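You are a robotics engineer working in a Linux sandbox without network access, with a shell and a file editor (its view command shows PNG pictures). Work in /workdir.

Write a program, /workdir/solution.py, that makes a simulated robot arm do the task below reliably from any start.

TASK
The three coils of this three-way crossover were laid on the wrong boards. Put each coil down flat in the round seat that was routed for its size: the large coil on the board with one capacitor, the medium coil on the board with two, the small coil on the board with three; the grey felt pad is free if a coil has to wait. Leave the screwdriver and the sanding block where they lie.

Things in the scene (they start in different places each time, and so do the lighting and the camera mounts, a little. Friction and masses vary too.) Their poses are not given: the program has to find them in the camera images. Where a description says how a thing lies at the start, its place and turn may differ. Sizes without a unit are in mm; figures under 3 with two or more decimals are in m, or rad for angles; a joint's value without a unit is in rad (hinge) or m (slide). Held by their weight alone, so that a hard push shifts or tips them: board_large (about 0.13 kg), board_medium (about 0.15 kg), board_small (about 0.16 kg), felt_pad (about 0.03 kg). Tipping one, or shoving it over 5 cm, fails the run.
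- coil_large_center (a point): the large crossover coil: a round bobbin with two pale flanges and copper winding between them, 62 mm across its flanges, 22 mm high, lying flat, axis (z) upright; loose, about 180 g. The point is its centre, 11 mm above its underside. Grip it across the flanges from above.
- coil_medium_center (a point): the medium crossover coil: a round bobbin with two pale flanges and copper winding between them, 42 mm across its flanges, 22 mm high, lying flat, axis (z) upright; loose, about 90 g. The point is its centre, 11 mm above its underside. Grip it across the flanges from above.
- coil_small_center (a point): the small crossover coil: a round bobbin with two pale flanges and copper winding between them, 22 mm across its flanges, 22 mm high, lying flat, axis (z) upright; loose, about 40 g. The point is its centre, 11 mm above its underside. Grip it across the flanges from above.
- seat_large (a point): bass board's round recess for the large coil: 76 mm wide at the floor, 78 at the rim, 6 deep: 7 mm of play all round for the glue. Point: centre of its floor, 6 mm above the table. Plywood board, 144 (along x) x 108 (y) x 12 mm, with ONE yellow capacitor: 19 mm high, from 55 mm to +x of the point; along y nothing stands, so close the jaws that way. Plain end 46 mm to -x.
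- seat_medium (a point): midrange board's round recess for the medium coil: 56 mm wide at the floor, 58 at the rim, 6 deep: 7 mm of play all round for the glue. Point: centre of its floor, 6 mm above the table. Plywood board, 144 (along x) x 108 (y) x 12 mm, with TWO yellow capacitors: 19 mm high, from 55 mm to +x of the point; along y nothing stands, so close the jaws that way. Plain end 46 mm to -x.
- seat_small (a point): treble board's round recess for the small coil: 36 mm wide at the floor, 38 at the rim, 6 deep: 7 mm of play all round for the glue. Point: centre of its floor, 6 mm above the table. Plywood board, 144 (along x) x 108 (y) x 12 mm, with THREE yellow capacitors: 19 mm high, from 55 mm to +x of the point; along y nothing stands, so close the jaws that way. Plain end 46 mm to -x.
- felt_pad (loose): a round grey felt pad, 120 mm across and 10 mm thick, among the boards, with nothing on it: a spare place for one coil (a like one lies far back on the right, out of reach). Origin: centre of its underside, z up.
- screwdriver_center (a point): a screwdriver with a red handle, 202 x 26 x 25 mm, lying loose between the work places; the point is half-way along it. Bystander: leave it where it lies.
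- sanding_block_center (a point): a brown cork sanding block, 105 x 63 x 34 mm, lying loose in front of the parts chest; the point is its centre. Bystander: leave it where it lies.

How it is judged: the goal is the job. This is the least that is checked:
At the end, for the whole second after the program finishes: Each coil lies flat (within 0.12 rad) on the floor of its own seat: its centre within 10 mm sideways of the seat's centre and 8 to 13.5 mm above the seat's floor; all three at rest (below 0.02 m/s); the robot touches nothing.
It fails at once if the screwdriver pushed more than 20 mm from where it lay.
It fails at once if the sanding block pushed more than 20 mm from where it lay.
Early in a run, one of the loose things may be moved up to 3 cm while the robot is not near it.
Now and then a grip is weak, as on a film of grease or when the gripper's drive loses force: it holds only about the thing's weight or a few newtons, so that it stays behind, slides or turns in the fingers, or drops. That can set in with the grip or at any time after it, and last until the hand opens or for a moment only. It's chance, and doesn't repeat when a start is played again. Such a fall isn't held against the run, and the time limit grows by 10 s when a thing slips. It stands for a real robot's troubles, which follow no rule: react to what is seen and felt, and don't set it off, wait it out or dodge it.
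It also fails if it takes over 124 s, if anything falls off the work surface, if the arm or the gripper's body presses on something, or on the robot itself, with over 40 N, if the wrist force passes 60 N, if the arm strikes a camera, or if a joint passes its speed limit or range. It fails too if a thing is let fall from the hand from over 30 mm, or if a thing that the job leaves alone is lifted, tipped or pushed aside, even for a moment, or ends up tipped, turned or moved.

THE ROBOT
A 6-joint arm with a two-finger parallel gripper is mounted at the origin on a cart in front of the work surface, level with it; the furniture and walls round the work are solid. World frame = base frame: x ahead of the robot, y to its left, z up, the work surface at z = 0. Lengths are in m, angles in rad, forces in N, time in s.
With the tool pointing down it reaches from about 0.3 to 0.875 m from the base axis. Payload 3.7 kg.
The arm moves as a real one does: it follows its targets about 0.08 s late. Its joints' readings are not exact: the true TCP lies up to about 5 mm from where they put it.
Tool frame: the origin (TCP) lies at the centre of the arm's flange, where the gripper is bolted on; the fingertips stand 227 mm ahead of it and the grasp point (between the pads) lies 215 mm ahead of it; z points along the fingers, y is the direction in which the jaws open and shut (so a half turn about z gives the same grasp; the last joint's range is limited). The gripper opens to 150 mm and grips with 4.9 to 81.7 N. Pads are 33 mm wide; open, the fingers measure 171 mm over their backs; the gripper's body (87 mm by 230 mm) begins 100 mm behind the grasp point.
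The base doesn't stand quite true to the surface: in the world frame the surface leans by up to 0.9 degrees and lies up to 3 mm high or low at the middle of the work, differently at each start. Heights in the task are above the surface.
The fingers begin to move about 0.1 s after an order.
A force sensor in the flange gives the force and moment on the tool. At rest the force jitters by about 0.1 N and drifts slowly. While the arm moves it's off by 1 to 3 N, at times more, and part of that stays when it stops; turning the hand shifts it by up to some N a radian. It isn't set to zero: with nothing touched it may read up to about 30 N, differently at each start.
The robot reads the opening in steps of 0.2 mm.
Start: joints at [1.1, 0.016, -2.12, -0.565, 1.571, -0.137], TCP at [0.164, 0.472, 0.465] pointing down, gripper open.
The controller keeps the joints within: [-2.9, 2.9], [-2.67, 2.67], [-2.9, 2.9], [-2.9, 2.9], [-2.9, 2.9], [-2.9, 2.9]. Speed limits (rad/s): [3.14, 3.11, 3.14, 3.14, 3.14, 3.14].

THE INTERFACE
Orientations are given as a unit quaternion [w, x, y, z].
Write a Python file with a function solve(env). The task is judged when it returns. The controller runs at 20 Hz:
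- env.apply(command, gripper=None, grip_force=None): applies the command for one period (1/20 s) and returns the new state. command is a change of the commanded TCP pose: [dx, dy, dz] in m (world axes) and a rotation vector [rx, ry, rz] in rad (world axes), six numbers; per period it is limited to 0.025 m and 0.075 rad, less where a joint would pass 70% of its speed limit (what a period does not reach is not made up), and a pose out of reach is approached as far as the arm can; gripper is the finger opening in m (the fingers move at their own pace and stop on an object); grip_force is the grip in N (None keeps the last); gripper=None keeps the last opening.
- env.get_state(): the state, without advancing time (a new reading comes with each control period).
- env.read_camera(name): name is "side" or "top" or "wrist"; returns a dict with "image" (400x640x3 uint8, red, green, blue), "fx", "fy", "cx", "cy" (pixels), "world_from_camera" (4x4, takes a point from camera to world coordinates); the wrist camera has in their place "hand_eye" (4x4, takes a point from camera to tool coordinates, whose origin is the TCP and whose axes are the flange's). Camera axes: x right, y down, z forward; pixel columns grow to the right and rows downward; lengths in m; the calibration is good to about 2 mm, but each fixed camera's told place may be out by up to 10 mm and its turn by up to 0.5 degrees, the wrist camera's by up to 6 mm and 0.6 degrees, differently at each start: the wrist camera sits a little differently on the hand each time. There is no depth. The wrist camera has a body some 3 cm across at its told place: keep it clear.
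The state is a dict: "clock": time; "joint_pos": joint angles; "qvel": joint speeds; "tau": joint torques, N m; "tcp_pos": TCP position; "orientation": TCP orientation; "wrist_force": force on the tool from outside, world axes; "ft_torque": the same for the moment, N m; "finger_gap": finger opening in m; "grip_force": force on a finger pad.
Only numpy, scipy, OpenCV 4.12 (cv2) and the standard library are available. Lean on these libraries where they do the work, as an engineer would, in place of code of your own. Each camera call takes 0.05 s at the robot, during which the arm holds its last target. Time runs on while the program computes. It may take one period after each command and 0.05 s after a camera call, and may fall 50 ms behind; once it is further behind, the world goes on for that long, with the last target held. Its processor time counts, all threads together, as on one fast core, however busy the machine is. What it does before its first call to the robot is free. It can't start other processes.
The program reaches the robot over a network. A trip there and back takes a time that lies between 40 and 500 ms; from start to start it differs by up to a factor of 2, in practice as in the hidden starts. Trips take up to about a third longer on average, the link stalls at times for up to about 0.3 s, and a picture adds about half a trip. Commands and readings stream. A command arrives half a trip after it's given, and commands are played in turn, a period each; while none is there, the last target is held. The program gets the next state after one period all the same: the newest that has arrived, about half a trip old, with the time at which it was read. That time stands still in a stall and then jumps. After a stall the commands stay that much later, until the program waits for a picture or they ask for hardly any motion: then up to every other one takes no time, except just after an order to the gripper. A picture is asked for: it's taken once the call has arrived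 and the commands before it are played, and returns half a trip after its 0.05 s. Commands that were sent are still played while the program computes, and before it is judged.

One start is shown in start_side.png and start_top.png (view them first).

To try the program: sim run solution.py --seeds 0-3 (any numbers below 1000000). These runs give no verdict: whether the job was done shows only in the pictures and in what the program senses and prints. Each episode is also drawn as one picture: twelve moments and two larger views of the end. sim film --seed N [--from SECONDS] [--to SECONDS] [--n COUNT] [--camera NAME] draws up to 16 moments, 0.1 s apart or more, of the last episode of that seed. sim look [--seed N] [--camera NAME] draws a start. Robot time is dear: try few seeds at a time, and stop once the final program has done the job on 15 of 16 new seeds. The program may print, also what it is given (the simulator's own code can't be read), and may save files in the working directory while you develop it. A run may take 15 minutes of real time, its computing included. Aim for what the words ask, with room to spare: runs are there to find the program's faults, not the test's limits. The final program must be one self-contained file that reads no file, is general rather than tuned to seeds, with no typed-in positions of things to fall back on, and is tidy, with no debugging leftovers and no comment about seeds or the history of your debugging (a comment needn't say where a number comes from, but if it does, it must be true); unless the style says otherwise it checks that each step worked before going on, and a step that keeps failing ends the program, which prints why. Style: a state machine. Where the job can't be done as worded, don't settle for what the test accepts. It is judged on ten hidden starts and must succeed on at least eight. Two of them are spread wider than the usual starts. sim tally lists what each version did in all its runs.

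View /workdir/start_side.png

View /workdir/start_top.png

```bash
cd /workdir; ls -la; sim --help; sim run --help; sim look --help; sim film --help; nproc; python3 -V
```

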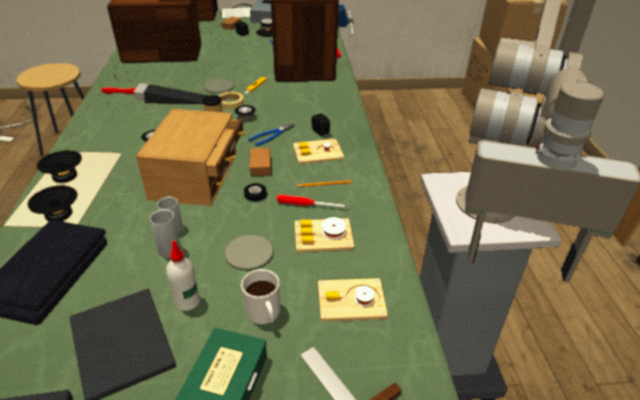

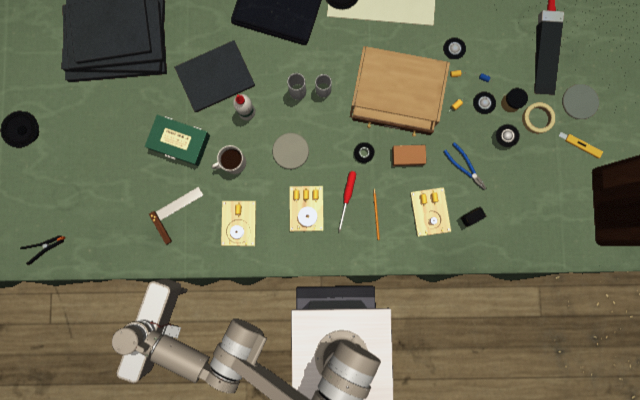

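```text
total 768
drwxr-xr-x  3 agent agent   4096 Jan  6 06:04 .
drwxr-xr-x 23 root  root    4096 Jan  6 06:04 ..
drwxr-xr-x  2 agent agent   4096 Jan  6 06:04 pics
-rw-r--r--  1 agent agent 425327 Jan  1  1970 start_side.png
-rw-r--r--  1 agent agent 347037 Jan  1  1970 start_top.png
usage: sim [-h] {run,look,film,tally} ...

positional arguments:
  {run,look,film,tally}

options:
  -h, --help            show this help message and exit
usage: sim run [-h] [--seeds SEEDS] [--film] program

positional arguments:
  program

options:
  -h, --help     show this help message and exit
  --seeds SEEDS
  --film
usage: sim look [-h] [--seed SEED] [--camera CAMERA]

options:
  -h, --help       show this help message and exit
  --seed SEED
  --camera CAMERA
usage: sim film [-h] [--seed SEED] [--from START] [--to STOP] [--n N]
                [--camera CAMERA]

options:
  -h, --help       show this help message and exit
  --seed SEED
  --from START
  --to STOP
  --n N
  --camera CAMERA
4
Python 3.13.15
```

```bash
cd /workdir; for s in 0 1 2 3 4 5 6 7; do sim look --seed $s --camera top; done; sim look --seed 0 --camera wrist; sim look --seed 1; ls pics; python3 -c "import cv2,scipy,numpy;print(cv2.__version__,scipy.__version__,numpy.__version__)"; pip list 2>/dev/null
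```

```text
picture: /workdir/pics/look_1.png
picture: /workdir/pics/look_2.png
picture: /workdir/pics/look_3.png
picture: /workdir/pics/look_4.png
picture: /workdir/pics/look_5.png
picture: /workdir/pics/look_6.png
picture: /workdir/pics/look_7.png
picture: /workdir/pics/look_8.png
picture: /workdir/pics/look_9.png
picture: /workdir/pics/look_10.png
look_1.png
look_10.png
look_2.png
look_3.png
look_4.png
look_5.png
look_6.png
look_7.png
look_8.png
look_9.png
4.12.0 1.16.1 2.3.5
```

```bash
cd /workdir; python3 -c "
import cv2,numpy as np
im=[cv2.imread(f'pics/look_{i}.png') for i in range(1,11)]
print([i.shape for i in im])
cv2.imwrite('m.png',np.vstack([np.hstack(im[i:i+2]) for i in (0,2,4,6)]))
"
```

View /workdir/m.png

View /workdir/pics/look_9.png

```text
[(400, 640, 3), (400, 640, 3), (400, 640, 3), (400, 640, 3), (400, 640, 3), (400, 640, 3), (400, 640, 3), (400, 640, 3), (400, 640, 3), (400, 640, 3)]
```

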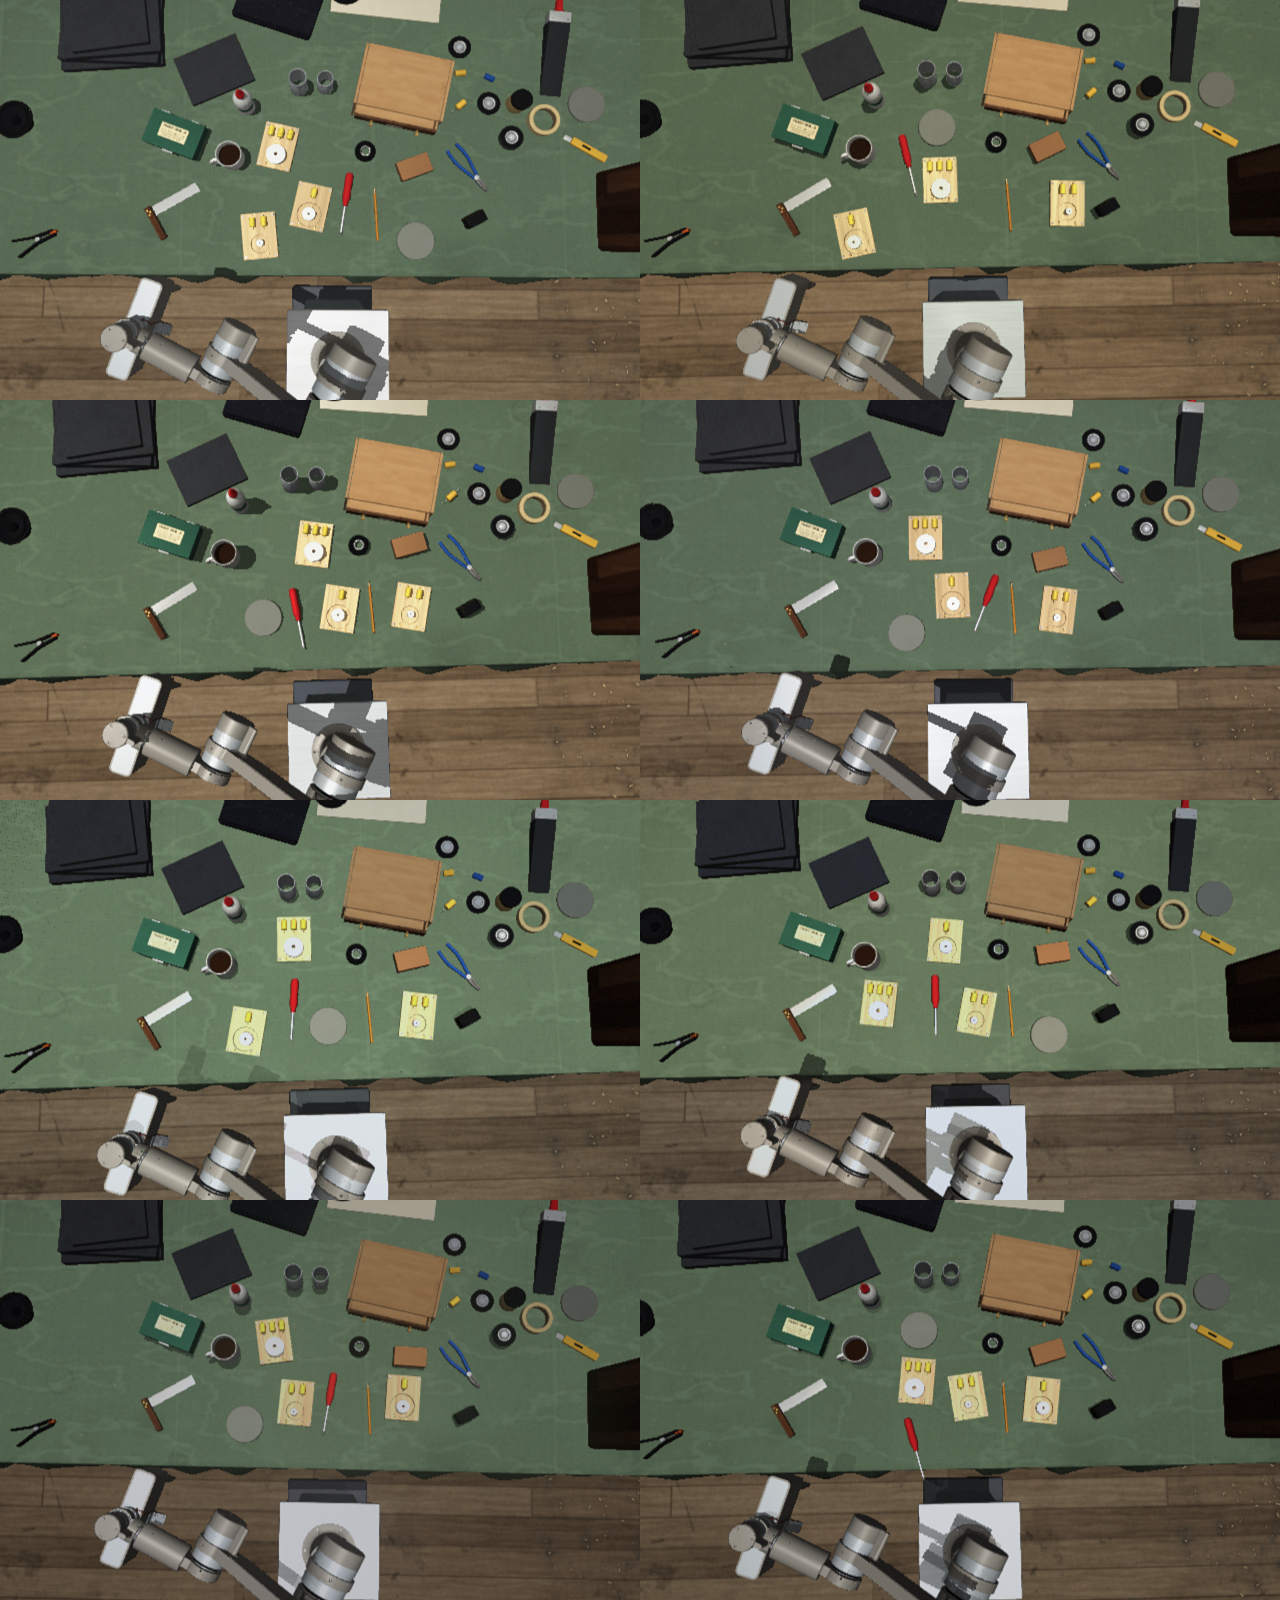

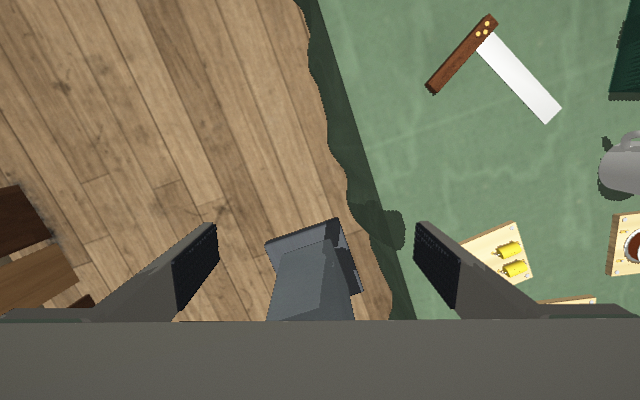

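```bash
cd /workdir; mkdir -p d; cat > probe.py <<'E'
import numpy as np, pickle, time
def solve(env):
    np.set_printoptions(precision=4,suppress=True)
    s=env.get_state(); print(s)
    out={}
    for n in ('top','side','wrist'):
        c=env.read_camera(n); out[n]=c
        print(n,{k:v for k,v in c.items() if k!='image'}, env.get_state()['clock'])
    pickle.dump(out,open('d/probe.pkl','wb'))
E
sim run probe.py --seeds 0
```

```text
seed 0: ran (1.78 s)
  peaks (forces smoothed over 0.04 s; joint_speed as a share of its limit): {'wrist_N': 0.04, 'joint_speed': 0.0}
  printed:
    {'clock': 0.0, 'joint_pos': array([ 1.1002,  0.0162, -2.1205, -0.5643,  1.5708, -0.1368]), 'qvel': array([ 0.001 , -0.0029, -0.0026, -0.0011, -0.002 , -0.0002]), 'tau': array([ -0.0138, -21.1313,  16.7361,  -4.7884,  -0.0191,   0.0111]), 'tcp_pos': array([0.1637, 0.4722, 0.4648]), 'orientation': array([ 0.0004,  0.8147,  0.5798, -0.0007]), 'wrist_force': array([ 2.5016,  4.1634, -6.9325]), 'ft_torque': array([ 0.1027, -0.1398, -0.0454]), 'grip_force': 0.0, 'finger_gap': 0.149919}
    top {'fx': 512.5653340413902, 'fy': 512.5653340413902, 'cx': 319.55973292005365, 'cy': 196.89546807650024, 'world_from_camera': array([[-0.0002, -0.9963,  0.0861,  0.3695],
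           [-1.    ,  0.0008,  0.0072,  0.0475],
           [-0.0072, -0.0861, -0.9963,  1.6431],
           [ 0.    ,  0.    ,  0.    ,  1.    ]])} 0.1167
    side {'fx': 496.32364779744023, 'fy': 496.32364779744023, 'cx': 320.00175311063526, 'cy': 197.0170471835384, 'world_from_camera': array([[-0.9984,  0.0392, -0.0396,  0.5382],
           [ 0.0554,  0.6202, -0.7825,  1.0695],
           [-0.0061, -0.7835, -0.6214,  0.8724],
           [ 0.    ,  0.    ,  0.    ,  1.    ]])} 0.2667
    wrist {'fx': 283.25053058922157, 'fy': 283.25053058922157, 'cx': 317.72052543343506, 'cy': 201.65841236715383, 'hand_eye': array([[ 0.0009, -0.9701, -0.2429,  0.0806],
           [ 1.    ,  0.0011, -0.0007,  0.0034],
           [ 0.0009, -0.2429,  0.9701,  0.0202],
           [ 0.    ,  0.    ,  0.    ,  1.    ]])} 0.45
1 run
```

```bash
cd /workdir; python3 -c "
import cv2,numpy as np,pickle
o=pickle.load(open('d/probe.pkl','rb'))
t=o['top']['image'][100:280,190:510,::-1];w=o['wrist']['image'][180:360,160:480,::-1]
cv2.imwrite('m.png',np.vstack([cv2.resize(x,None,fx=4,fy=4,interpolation=cv2.INTER_CUBIC) for x in (t,w)]))
"
```

View /workdir/m.png

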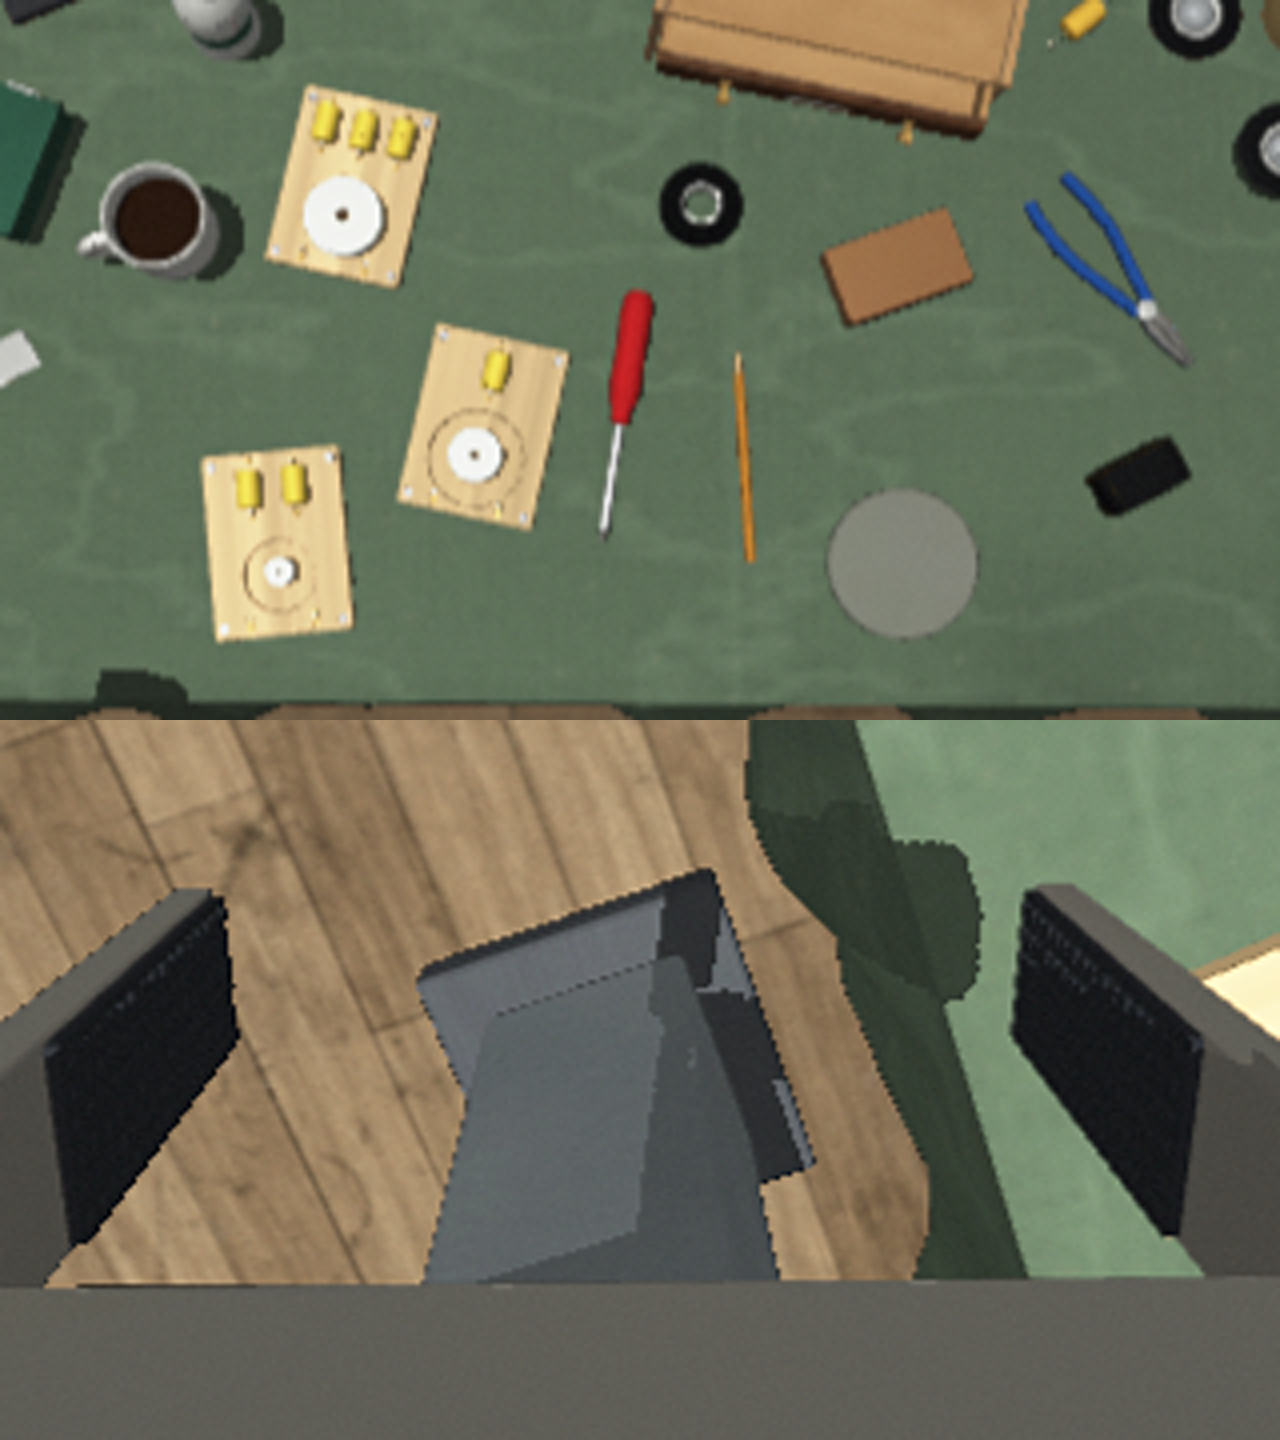

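```bash
cd /workdir; mkdir -p tops; for s in $(seq 0 39); do p=$(sim look --seed $s --camera top | awk '{print $2}'); cp $p tops/$s.png; done
cat > ortho.py <<'E'
import cv2,numpy as np,pickle
c=pickle.load(open('d/probe.pkl','rb'))['top']
def ortho(img,z=0.012,res=0.004):
    xs=np.arange(0.95,0.2,-res); ys=np.arange(0.6,-0.6,-res)
    X,Y=np.meshgrid(xs,ys,indexing='ij'); P=np.stack([X,Y,X*0+z],-1)
    T=np.linalg.inv(c['world_from_camera']); Q=P@T[:3,:3].T+T[:3,3]
    return cv2.remap(img,(c['fx']*Q[...,0]/Q[...,2]+c['cx']).astype('f4'),(c['fy']*Q[...,1]/Q[...,2]+c['cy']).astype('f4'),cv2.INTER_LINEAR)
im=[ortho(cv2.imread(f'tops/{s}.png')) for s in range(8,40)]
im+= [im[0]*0]*3
cv2.imwrite('m.png',np.vstack([np.hstack(im[i:i+5]) for i in range(0,35,5)]))
E
python3 ortho.py
```

View /workdir/m.png

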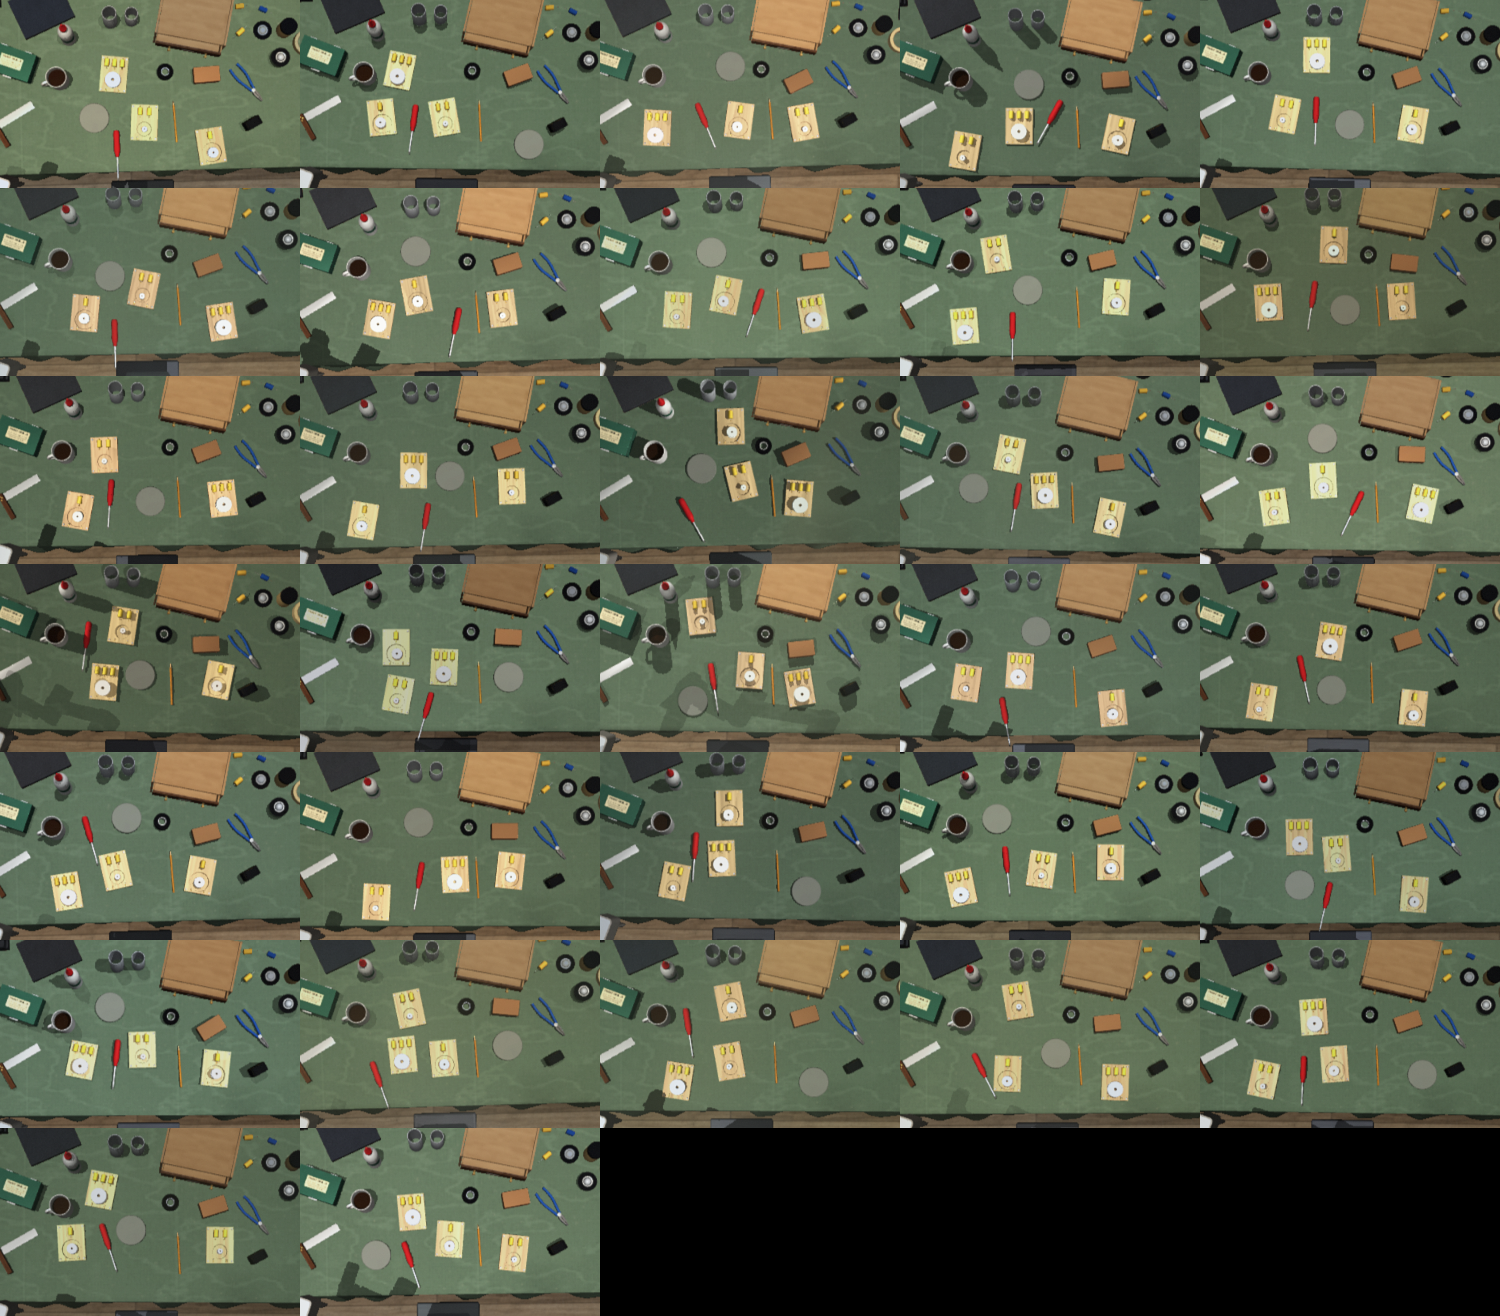

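```bash
cd /workdir; python3 -c "
import cv2,numpy as np,pickle
o=pickle.load(open('d/probe.pkl','rb'))
t=o['top']['image'][30:210,190:510,::-1];w=o['side']['image'][90:340,110:430,::-1]
cv2.imwrite('m.png',np.vstack([cv2.resize(x,None,fx=4,fy=4,interpolation=cv2.INTER_CUBIC) for x in (t,w)]))
"
```

View /workdir/m.png

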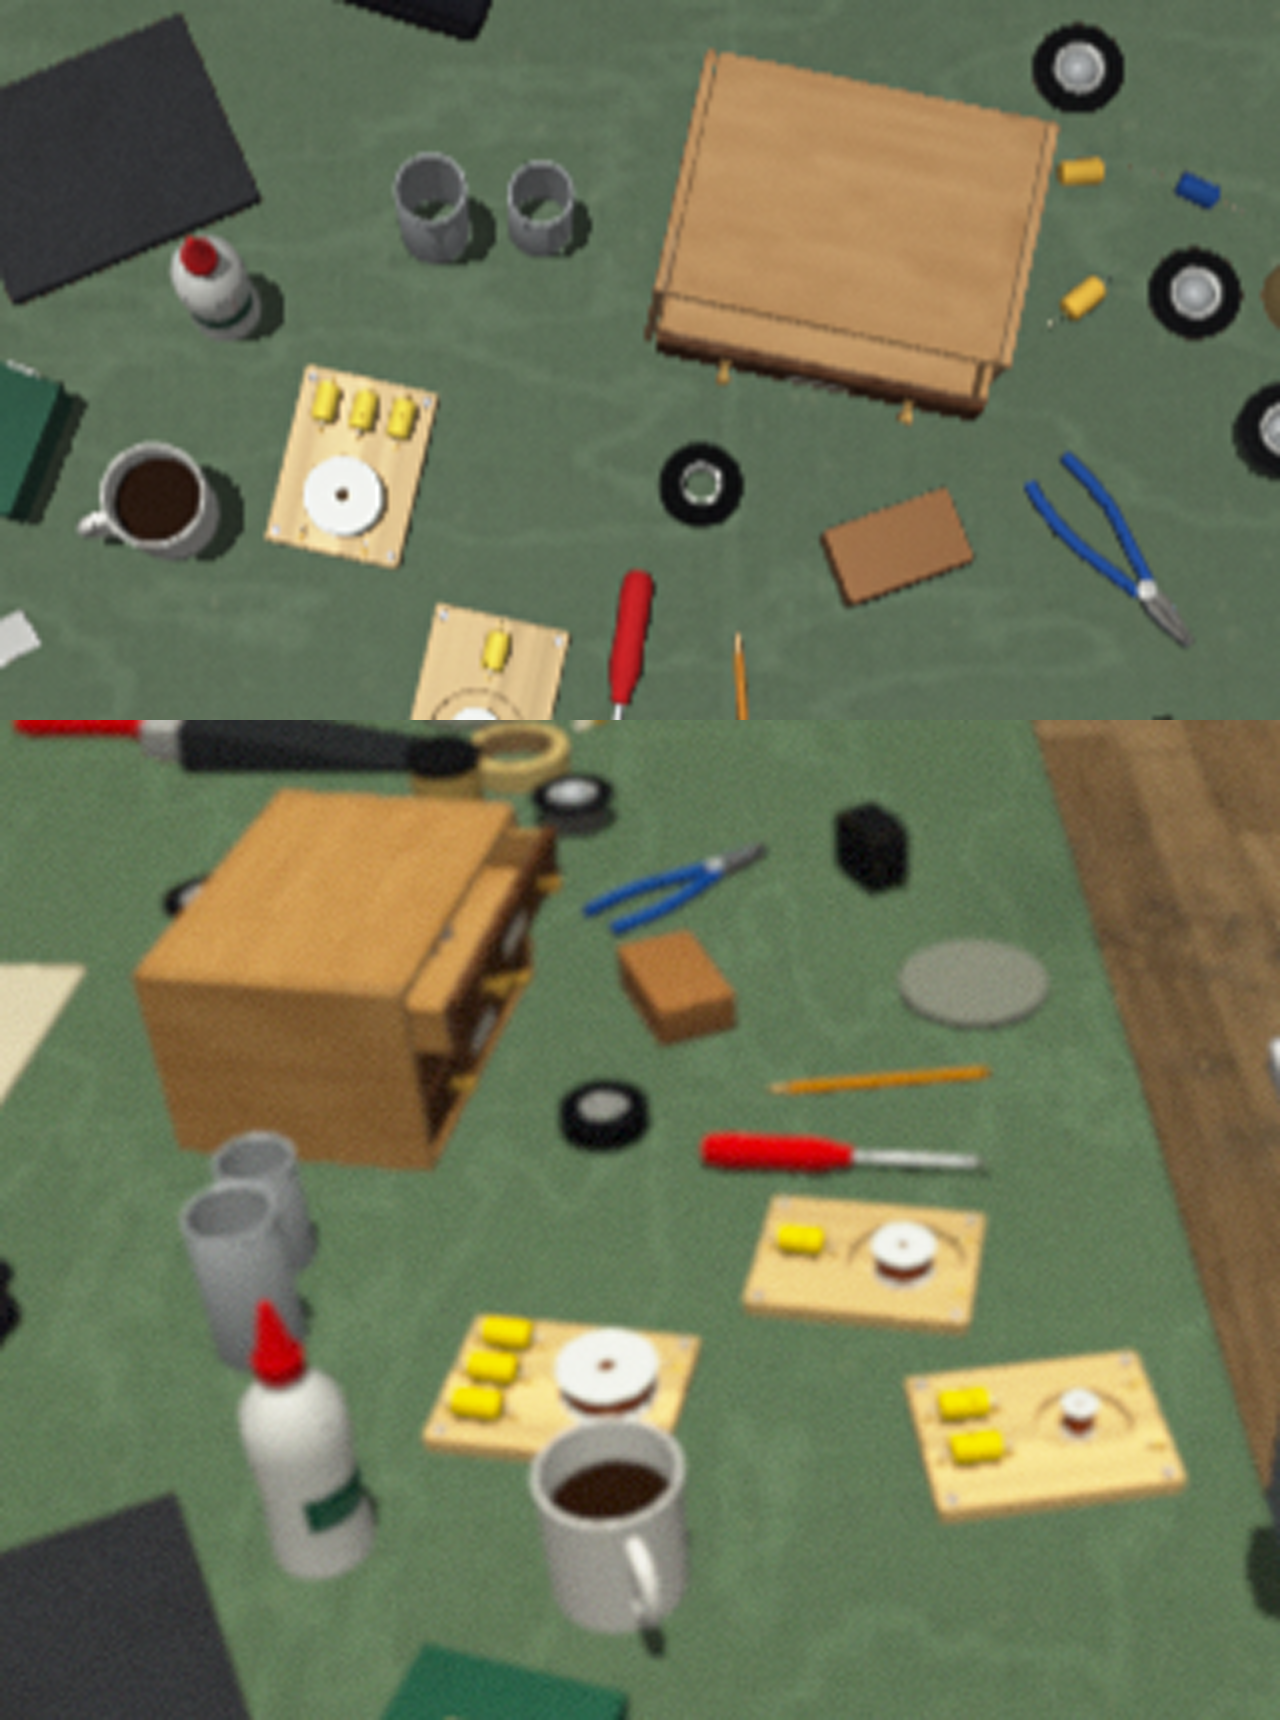

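```bash
cd /workdir; cat > tri.py <<'E'
import numpy as np,pickle
o=pickle.load(open('d/probe.pkl','rb'))
def ray(c,u,v):
    T=c['world_from_camera']; d=T[:3,:3]@[(u-c['cx'])/c['fx'],(v-c['cy'])/c['fy'],1]; return T[:3,3],d/np.linalg.norm(d)
for n,a,b in [('mug',(153,492),(608,1472)),('bottle',(195,245),(265,1302)),('tube',(430,188),(230,1210)),('chest',(660,292),(410,992)),('tape',(701,482),(604,1105)),('coil',(342,494),(606,1364)),('cork',(897,546),(675,975))]:
    rs=[ray(o['top'],190+a[0]/4-.375,30+a[1]/4-.375),ray(o['side'],110+b[0]/4-.375,90+(b[1]-720)/4-.375)]
    A=sum(np.eye(3)-np.outer(d,d) for p,d in rs);B=sum((np.eye(3)-np.outer(d,d))@p for p,d in rs)
    print(n,np.linalg.solve(A,B).round(3))
E
python3 tri.py
```

```text
mug [0.634 0.341 0.083]
bottle [0.804 0.296 0.173]
tube [0.869 0.127 0.098]
chest [ 0.776 -0.047  0.136]
tape [ 0.657 -0.087  0.005]
coil [0.644 0.201 0.026]
cork [ 0.605 -0.243  0.013]
```

```bash
cd /workdir; cat > lib0.py <<'E'
import cv2, numpy as np
from scipy.spatial.transform import Rotation
def project(c,T,P):
    Q=(P-T[:3,3])@T[:3,:3]
    return np.stack([c['fx']*Q[...,0]/Q[...,2]+c['cx'],c['fy']*Q[...,1]/Q[...,2]+c['cy']],-1)
def chroma(img):
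    L=np.log(img.astype('f4')+4)
    return L[...,0]-L[...,1],L[...,2]-L[...,1],L[...,1]
RES=.004
def overhead(c):
    xs=np.arange(.2,.92,RES); ys=np.arange(-.55,.55,RES)
    X,Y=np.meshgrid(xs,ys,indexing='ij'); uv=project(c,c['world_from_camera'],np.stack([X,Y,X*0+.012],-1)).astype('f4')
    im=cv2.remap(c['image'],uv[...,0],uv[...,1],cv2.INTER_LINEAR)
    a,b,l=chroma(im); a0,b0,l0=[np.median(v) for v in (a,b,l)]
    return im,a-a0,b-b0,l-l0,xs,ys,(a0,b0,l0)
E
cat > t.py <<'E'
from lib0 import *
import pickle
c=pickle.load(open('d/probe.pkl','rb'))['top']
rows=[]
for s in (0,4,11,17,20,23,24,25,32,38):
    c['image']=cv2.imread(f'tops/{s}.png')[...,::-1].copy()
    im,a,b,l,xs,ys,m=overhead(c); print(s,np.round(m,2))
    g=lambda v,k:cv2.applyColorMap(np.clip(128+v*k,0,255).astype('u1'),cv2.COLORMAP_TURBO)
    rows.append(np.hstack([im[...,::-1],g(a,256),g(b,256),g(l,128)]))
cv2.imwrite('m.png',np.vstack(rows))
E
python3 t.py
```

View /workdir/m.png

```text
0 [-0.17 -0.22  4.74]
4 [-0.17 -0.23  4.86]
11 [-0.16 -0.22  4.7 ]
17 [-0.12 -0.27  4.61]
20 [-0.15 -0.22  4.61]
23 [-0.14 -0.25  4.57]
24 [-0.17 -0.22  4.74]
25 [-0.14 -0.23  4.78]
32 [-0.2  -0.21  4.71]
38 [-0.17 -0.23  4.7 ]
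```

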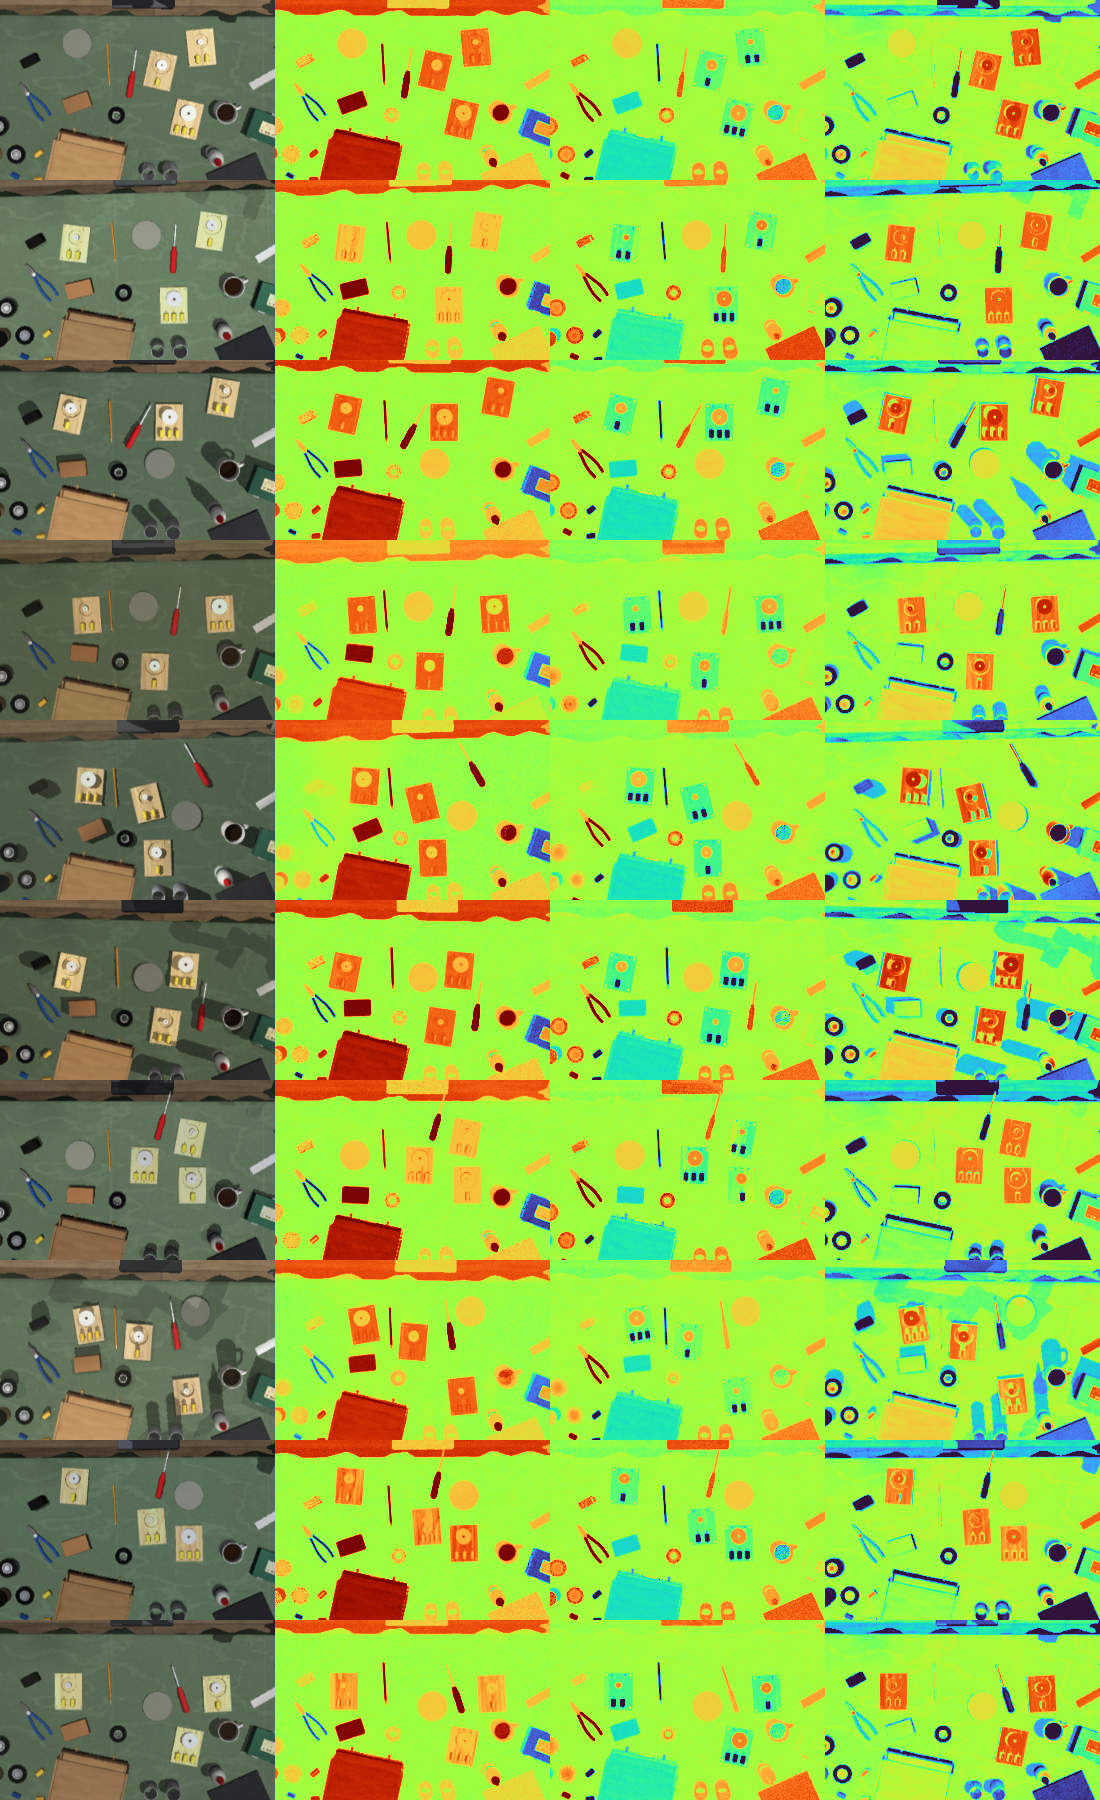

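```bash
cd /workdir; cat >> lib0.py <<'E'
CAPS={1:(0,),2:(-.018,.018),3:(-.031,0,.031)}
def survey(c):
    im,a,b,l,xs,ys,_=overhead(c)
    thing=(a>.07).astype('f4'); yellow=(b<-.45).astype('f4')
    k=np.arange(-32,33)*RES; X,Y=np.meshgrid(k,k,indexing='ij')
    mean=lambda m,r:cv2.filter2D(m,-1,(r/r.sum()).astype('f4'))
    yaws=np.radians(np.arange(-60,61,4)); S=[]
    for t in yaws:
        u=X*np.cos(t)+Y*np.sin(t)-.026; v=-X*np.sin(t)+Y*np.cos(t)
        d=np.maximum(abs(u)-.072,abs(v)-.054); i=(d<0)&(d>-.02); o=(d>0)&(d<.012)
        S.append(cv2.filter2D(thing,-1,(i/i.sum()-o/o.sum()).astype('f4')))
    S=np.array(S); out=[]
    for n in range(4):
        t,i,j=np.unravel_index(S.argmax(),S.shape); out.append((xs[i],ys[j],yaws[t],S[t,i,j])); S[:,max(0,i-20):i+20,max(0,j-20):j+20]=0
    grey=((a>.05)&(b>.07)&(l>-.6)).astype('f4'); r=np.hypot(X,Y); i=r<.058;o=(r>.062)&(r<.074)
    P=cv2.filter2D(grey,-1,(i/i.sum()-o/o.sum()).astype('f4')); i,j=np.unravel_index(P.argmax(),P.shape)
    return out,(xs[i],ys[j],P[i,j])
E
cat > t.py <<'E'
from lib0 import *
import pickle,time
c=pickle.load(open('d/probe.pkl','rb'))['top']
for s in range(40):
    c['image']=cv2.imread(f'tops/{s}.png')[...,::-1].copy()
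    t=time.time();o,p=survey(c); print(s,np.round(o,2).tolist(),np.round(p,2),round(time.time()-t,2))
E
python3 t.py
(cat lib0.py; cat <<'E'
import pickle
def solve(env):
    np.set_printoptions(precision=4,suppress=True,linewidth=150)
    D=[]
    def hold(n,**k):
        for _ in range(n): s=env.apply(np.zeros(6),**k)
        return s
    def go(p,yaw,v=.3):
        s=env.get_state(); R=Rotation.from_quat(s['orientation'],scalar_first=True)
        G=Rotation.from_euler('z',yaw)*Rotation.from_euler('x',np.pi)
        d=np.r_[np.array(p)+[0,0,.227]-s['tcp_pos'],(G*R.inv()).as_rotvec()]
        n=int(max(np.linalg.norm(d[:3])/v*1.5,np.linalg.norm(d[3:])/.8*1.5,.5)*20)
        t=np.linspace(0,1,n+1); w=np.diff(3*t*t-2*t**3)
        for x in w: env.apply(d*x)
        e=[]
        for _ in range(10): e.append(np.linalg.norm(hold(1)['tcp_pos']-np.array(p)-[0,0,.227])*1e3)
        print(np.round(e,1))
    def snap(tag,n='wrist'):
        c=env.read_camera(n); c['s']=env.get_state(); c['tag']=tag; D.append(c); return c
    c=snap('top','top'); o,p=survey(c); snap('start')
    for x,y,t in [b[:3] for b in o[:3]]+[(p[0],p[1],0)]:
        if len(D)==2: go([x,y,.22],t); snap('high')
        go([x,y,.13],t); snap('h13'); go([x,y,.07],t); snap('h7'); go([x,y,.13],t)
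    go([x,y,.05],0)
    for g in (.15,.1,.06,.02):
        e=[hold(1,gripper=g)['finger_gap'] for _ in range(20)]; print(np.array(e)); snap('gap')
    f0=env.get_state()['wrist_force']; go([x,y,.025],0)
    for i in range(120):
        s=env.apply([0,0,-.0003,0,0,0]); f=s['wrist_force']-f0
        if i%10==0 or f[2]>2: print(s['clock'],s['tcp_pos'],f)
        if f[2]>4: break
    for i in range(8):
        s=hold(1); print(s['clock'],s['tcp_pos'],s['wrist_force']-f0)
    snap('touch'); go([x,y,.13],0)
    pickle.dump(D,open('d/g%d.pkl'%int(o[0][0]*1000),'wb'))
E
) > gather.py
```

```text
0 [[0.45, 0.09, -0.21, 0.74], [0.36, 0.25, 0.07, 0.72], [0.65, 0.2, -0.28, 0.72], [0.92, 0.46, -0.42, 0.5]] [ 0.37 -0.24  1.  ] 0.82
1 [[0.46, -0.28, 0.0, 0.75], [0.37, 0.39, 0.28, 0.72], [0.54, 0.12, 0.07, 0.72], [0.73, 0.13, 0.77, 0.47]] [0.74 0.13 0.99] 0.44
2 [[0.45, -0.0, -0.14, 0.8], [0.46, -0.23, -0.21, 0.79], [0.66, 0.08, -0.14, 0.77], [0.92, 0.48, -0.42, 0.49]] [0.44 0.24 0.99] 0.63
3 [[0.49, 0.08, 0.07, 0.81], [0.44, -0.25, -0.14, 0.79], [0.68, 0.17, 0.0, 0.79], [0.88, 0.45, 0.42, 0.49]] [0.4  0.23 1.  ] 0.65
4 [[0.67, 0.14, 0.0, 0.86], [0.38, 0.3, -0.14, 0.84], [0.43, -0.25, -0.07, 0.83], [0.41, 0.04, -0.77, 0.46]] [0.42 0.03 1.  ] 0.27
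5 [[0.67, 0.11, -0.07, 0.94], [0.44, 0.01, -0.14, 0.88], [0.46, 0.32, -0.14, 0.87], [0.89, 0.13, 0.07, 0.47]] [ 0.39 -0.22  1.  ] 0.53
6 [[0.47, 0.14, -0.07, 0.87], [0.48, -0.2, -0.07, 0.85], [0.67, 0.2, 0.14, 0.85], [0.89, 0.47, -0.35, 0.54]] [0.42 0.3  1.  ] 0.6
7 [[0.49, 0.03, 0.14, 0.77], [0.48, -0.2, -0.14, 0.75], [0.54, 0.2, -0.07, 0.73], [0.72, 0.18, 0.77, 0.47]] [0.73 0.19 0.99] 0.41
8 [[0.44, 0.03, 0.0, 0.9], [0.63, 0.15, -0.07, 0.86], [0.34, -0.25, 0.14, 0.85], [0.47, 0.22, 0.77, 0.46]] [0.48 0.23 1.  ] 0.31
9 [[0.46, 0.02, 0.14, 0.87], [0.46, 0.27, 0.07, 0.86], [0.64, 0.21, -0.21, 0.85], [0.9, 0.45, -0.35, 0.49]] [ 0.38 -0.31  1.  ] 0.46
10 [[0.44, 0.05, -0.14, 0.83], [0.44, -0.22, 0.21, 0.83], [0.42, 0.37, -0.07, 0.8], [0.68, 0.09, -0.77, 0.48]] [0.69 0.08 0.99] 0.39
11 [[0.42, 0.12, 0.0, 0.77], [0.39, -0.27, -0.21, 0.7], [0.32, 0.35, -0.14, 0.7], [0.86, 0.45, 0.42, 0.49]] [0.61 0.09 1.  ] 0.36
12 [[0.43, -0.25, -0.14, 0.86], [0.7, 0.13, 0.0, 0.86], [0.47, 0.27, -0.21, 0.83], [0.9, 0.47, -0.35, 0.51]] [0.45 0.   0.99] 0.37
13 [[0.42, 0.26, -0.07, 0.75], [0.52, 0.03, -0.21, 0.73], [0.39, -0.29, 0.14, 0.72], [0.9, 0.48, -0.42, 0.53]] [0.6  0.16 1.  ] 0.37
14 [[0.5, 0.13, 0.21, 0.75], [0.4, 0.29, -0.21, 0.75], [0.44, -0.21, 0.14, 0.74], [0.69, 0.13, 0.77, 0.47]] [0.7  0.14 1.  ] 0.3
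15 [[0.44, 0.29, -0.07, 0.8], [0.5, 0.1, -0.21, 0.79], [0.42, -0.25, 0.14, 0.79], [0.68, 0.15, 0.77, 0.46]] [0.7  0.16 0.99] 0.28
16 [[0.66, 0.21, 0.14, 0.87], [0.37, 0.34, 0.07, 0.86], [0.49, -0.26, -0.07, 0.86], [0.9, 0.46, -0.35, 0.49]] [0.54 0.09 1.  ] 0.27
17 [[0.47, -0.21, 0.07, 0.75], [0.7, 0.07, 0.0, 0.72], [0.46, 0.33, 0.07, 0.71], [0.59, -0.21, -0.14, 0.52]] [0.46 0.02 1.  ] 0.25
18 [[0.39, 0.29, -0.14, 0.81], [0.61, 0.18, 0.07, 0.81], [0.44, -0.29, 0.07, 0.78], [0.86, 0.44, 0.42, 0.5]] [0.45 0.   0.99] 0.21
19 [[0.48, -0.25, 0.0, 0.84], [0.35, 0.35, -0.21, 0.83], [0.55, 0.15, 0.0, 0.82], [0.6, -0.24, 0.21, 0.47]] [0.55 0.   1.  ] 0.22
20 [[0.5, 0.03, 0.28, 0.78], [0.72, 0.08, 0.0, 0.75], [0.44, -0.19, -0.14, 0.74], [0.57, 0.19, 0.77, 0.46]] [0.58 0.2  0.99] 0.35
21 [[0.36, -0.23, -0.21, 0.86], [0.47, 0.02, 0.07, 0.85], [0.61, 0.17, -0.21, 0.84], [0.86, 0.45, 0.35, 0.49]] [0.5  0.31 0.99] 0.29
22 [[0.42, -0.28, -0.21, 0.94], [0.51, 0.11, 0.07, 0.92], [0.4, 0.3, 0.14, 0.9], [0.86, 0.44, 0.42, 0.48]] [0.7  0.11 0.99] 0.29
23 [[0.45, 0.19, -0.07, 0.8], [0.46, -0.27, -0.21, 0.8], [0.68, 0.11, -0.14, 0.79], [0.89, 0.48, -0.42, 0.55]] [0.51 0.04 1.  ] 0.28
24 [[0.4, 0.21, -0.21, 0.86], [0.51, 0.03, 0.0, 0.85], [0.59, 0.21, 0.0, 0.79], [0.9, 0.47, -0.42, 0.54]] [ 0.5  -0.23  1.  ] 0.34
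25 [[0.43, -0.2, 0.14, 0.82], [0.5, 0.0, -0.07, 0.81], [0.72, 0.19, 0.14, 0.78], [0.9, 0.48, -0.35, 0.55]] [0.4  0.23 1.  ] 0.35
26 [[0.5, 0.13, -0.07, 0.8], [0.35, -0.25, 0.07, 0.79], [0.45, 0.34, -0.14, 0.79], [0.86, 0.46, 0.42, 0.51]] [0.68 0.06 1.  ] 0.32
27 [[0.35, -0.25, -0.07, 0.85], [0.62, 0.08, -0.14, 0.83], [0.37, 0.36, -0.14, 0.82], [0.89, 0.46, 0.35, 0.56]] [0.45 0.07 1.  ] 0.31
28 [[0.43, -0.19, -0.21, 0.75], [0.37, 0.33, 0.14, 0.73], [0.45, 0.13, 0.21, 0.73], [0.68, 0.09, 0.77, 0.47]] [0.69 0.09 1.  ] 0.28
29 [[0.44, -0.02, 0.07, 0.8], [0.45, -0.24, -0.07, 0.78], [0.33, 0.3, -0.07, 0.77], [0.86, 0.45, 0.42, 0.49]] [0.67 0.13 1.  ] 0.31
30 [[0.7, 0.08, 0.0, 0.8], [0.5, 0.11, 0.07, 0.79], [0.41, 0.31, -0.14, 0.76], [0.9, 0.46, -0.42, 0.55]] [ 0.4  -0.22  1.  ] 0.33
31 [[0.48, -0.24, 0.0, 0.86], [0.46, 0.04, -0.14, 0.84], [0.38, 0.35, 0.21, 0.79], [0.6, -0.23, 0.14, 0.5]] [0.68 0.21 1.  ] 0.31
32 [[0.52, 0.05, 0.07, 0.85], [0.36, -0.25, -0.07, 0.85], [0.58, 0.2, 0.0, 0.83], [0.41, 0.21, -0.77, 0.46]] [0.42 0.2  1.  ] 0.35
33 [[0.49, 0.03, 0.0, 0.86], [0.44, 0.28, -0.21, 0.83], [0.41, -0.26, -0.14, 0.83], [0.84, 0.44, 0.42, 0.49]] [0.68 0.16 1.  ] 0.3
34 [[0.45, 0.02, 0.14, 0.82], [0.47, 0.19, 0.07, 0.82], [0.65, 0.16, 0.21, 0.79], [0.52, -0.22, -0.77, 0.46]] [ 0.53 -0.23  0.99] 0.41
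35 [[0.44, 0.08, 0.21, 0.78], [0.36, 0.29, -0.14, 0.77], [0.68, 0.07, 0.21, 0.76], [0.36, -0.22, -1.05, 0.46]] [ 0.38 -0.25  1.  ] 0.3
36 [[0.68, 0.13, 0.14, 0.83], [0.36, -0.26, 0.0, 0.79], [0.39, 0.17, 0.0, 0.78], [0.49, -0.03, 0.35, 0.46]] [ 0.5  -0.02  1.  ] 0.45
37 [[0.43, 0.06, 0.07, 0.84], [0.62, 0.15, 0.07, 0.83], [0.37, 0.35, -0.21, 0.8], [0.92, 0.46, -0.35, 0.5]] [ 0.41 -0.29  1.  ] 0.27
38 [[0.46, -0.28, 0.0, 0.84], [0.47, 0.31, 0.07, 0.82], [0.68, 0.2, -0.21, 0.81], [0.86, 0.45, 0.42, 0.49]] [0.54 0.08 1.  ] 0.34
39 [[0.48, 0.01, -0.07, 0.86], [0.59, 0.15, 0.07, 0.84], [0.43, -0.25, -0.14, 0.81], [0.9, 0.47, -0.42, 0.49]] [0.44 0.3  1.  ] 0.31
```

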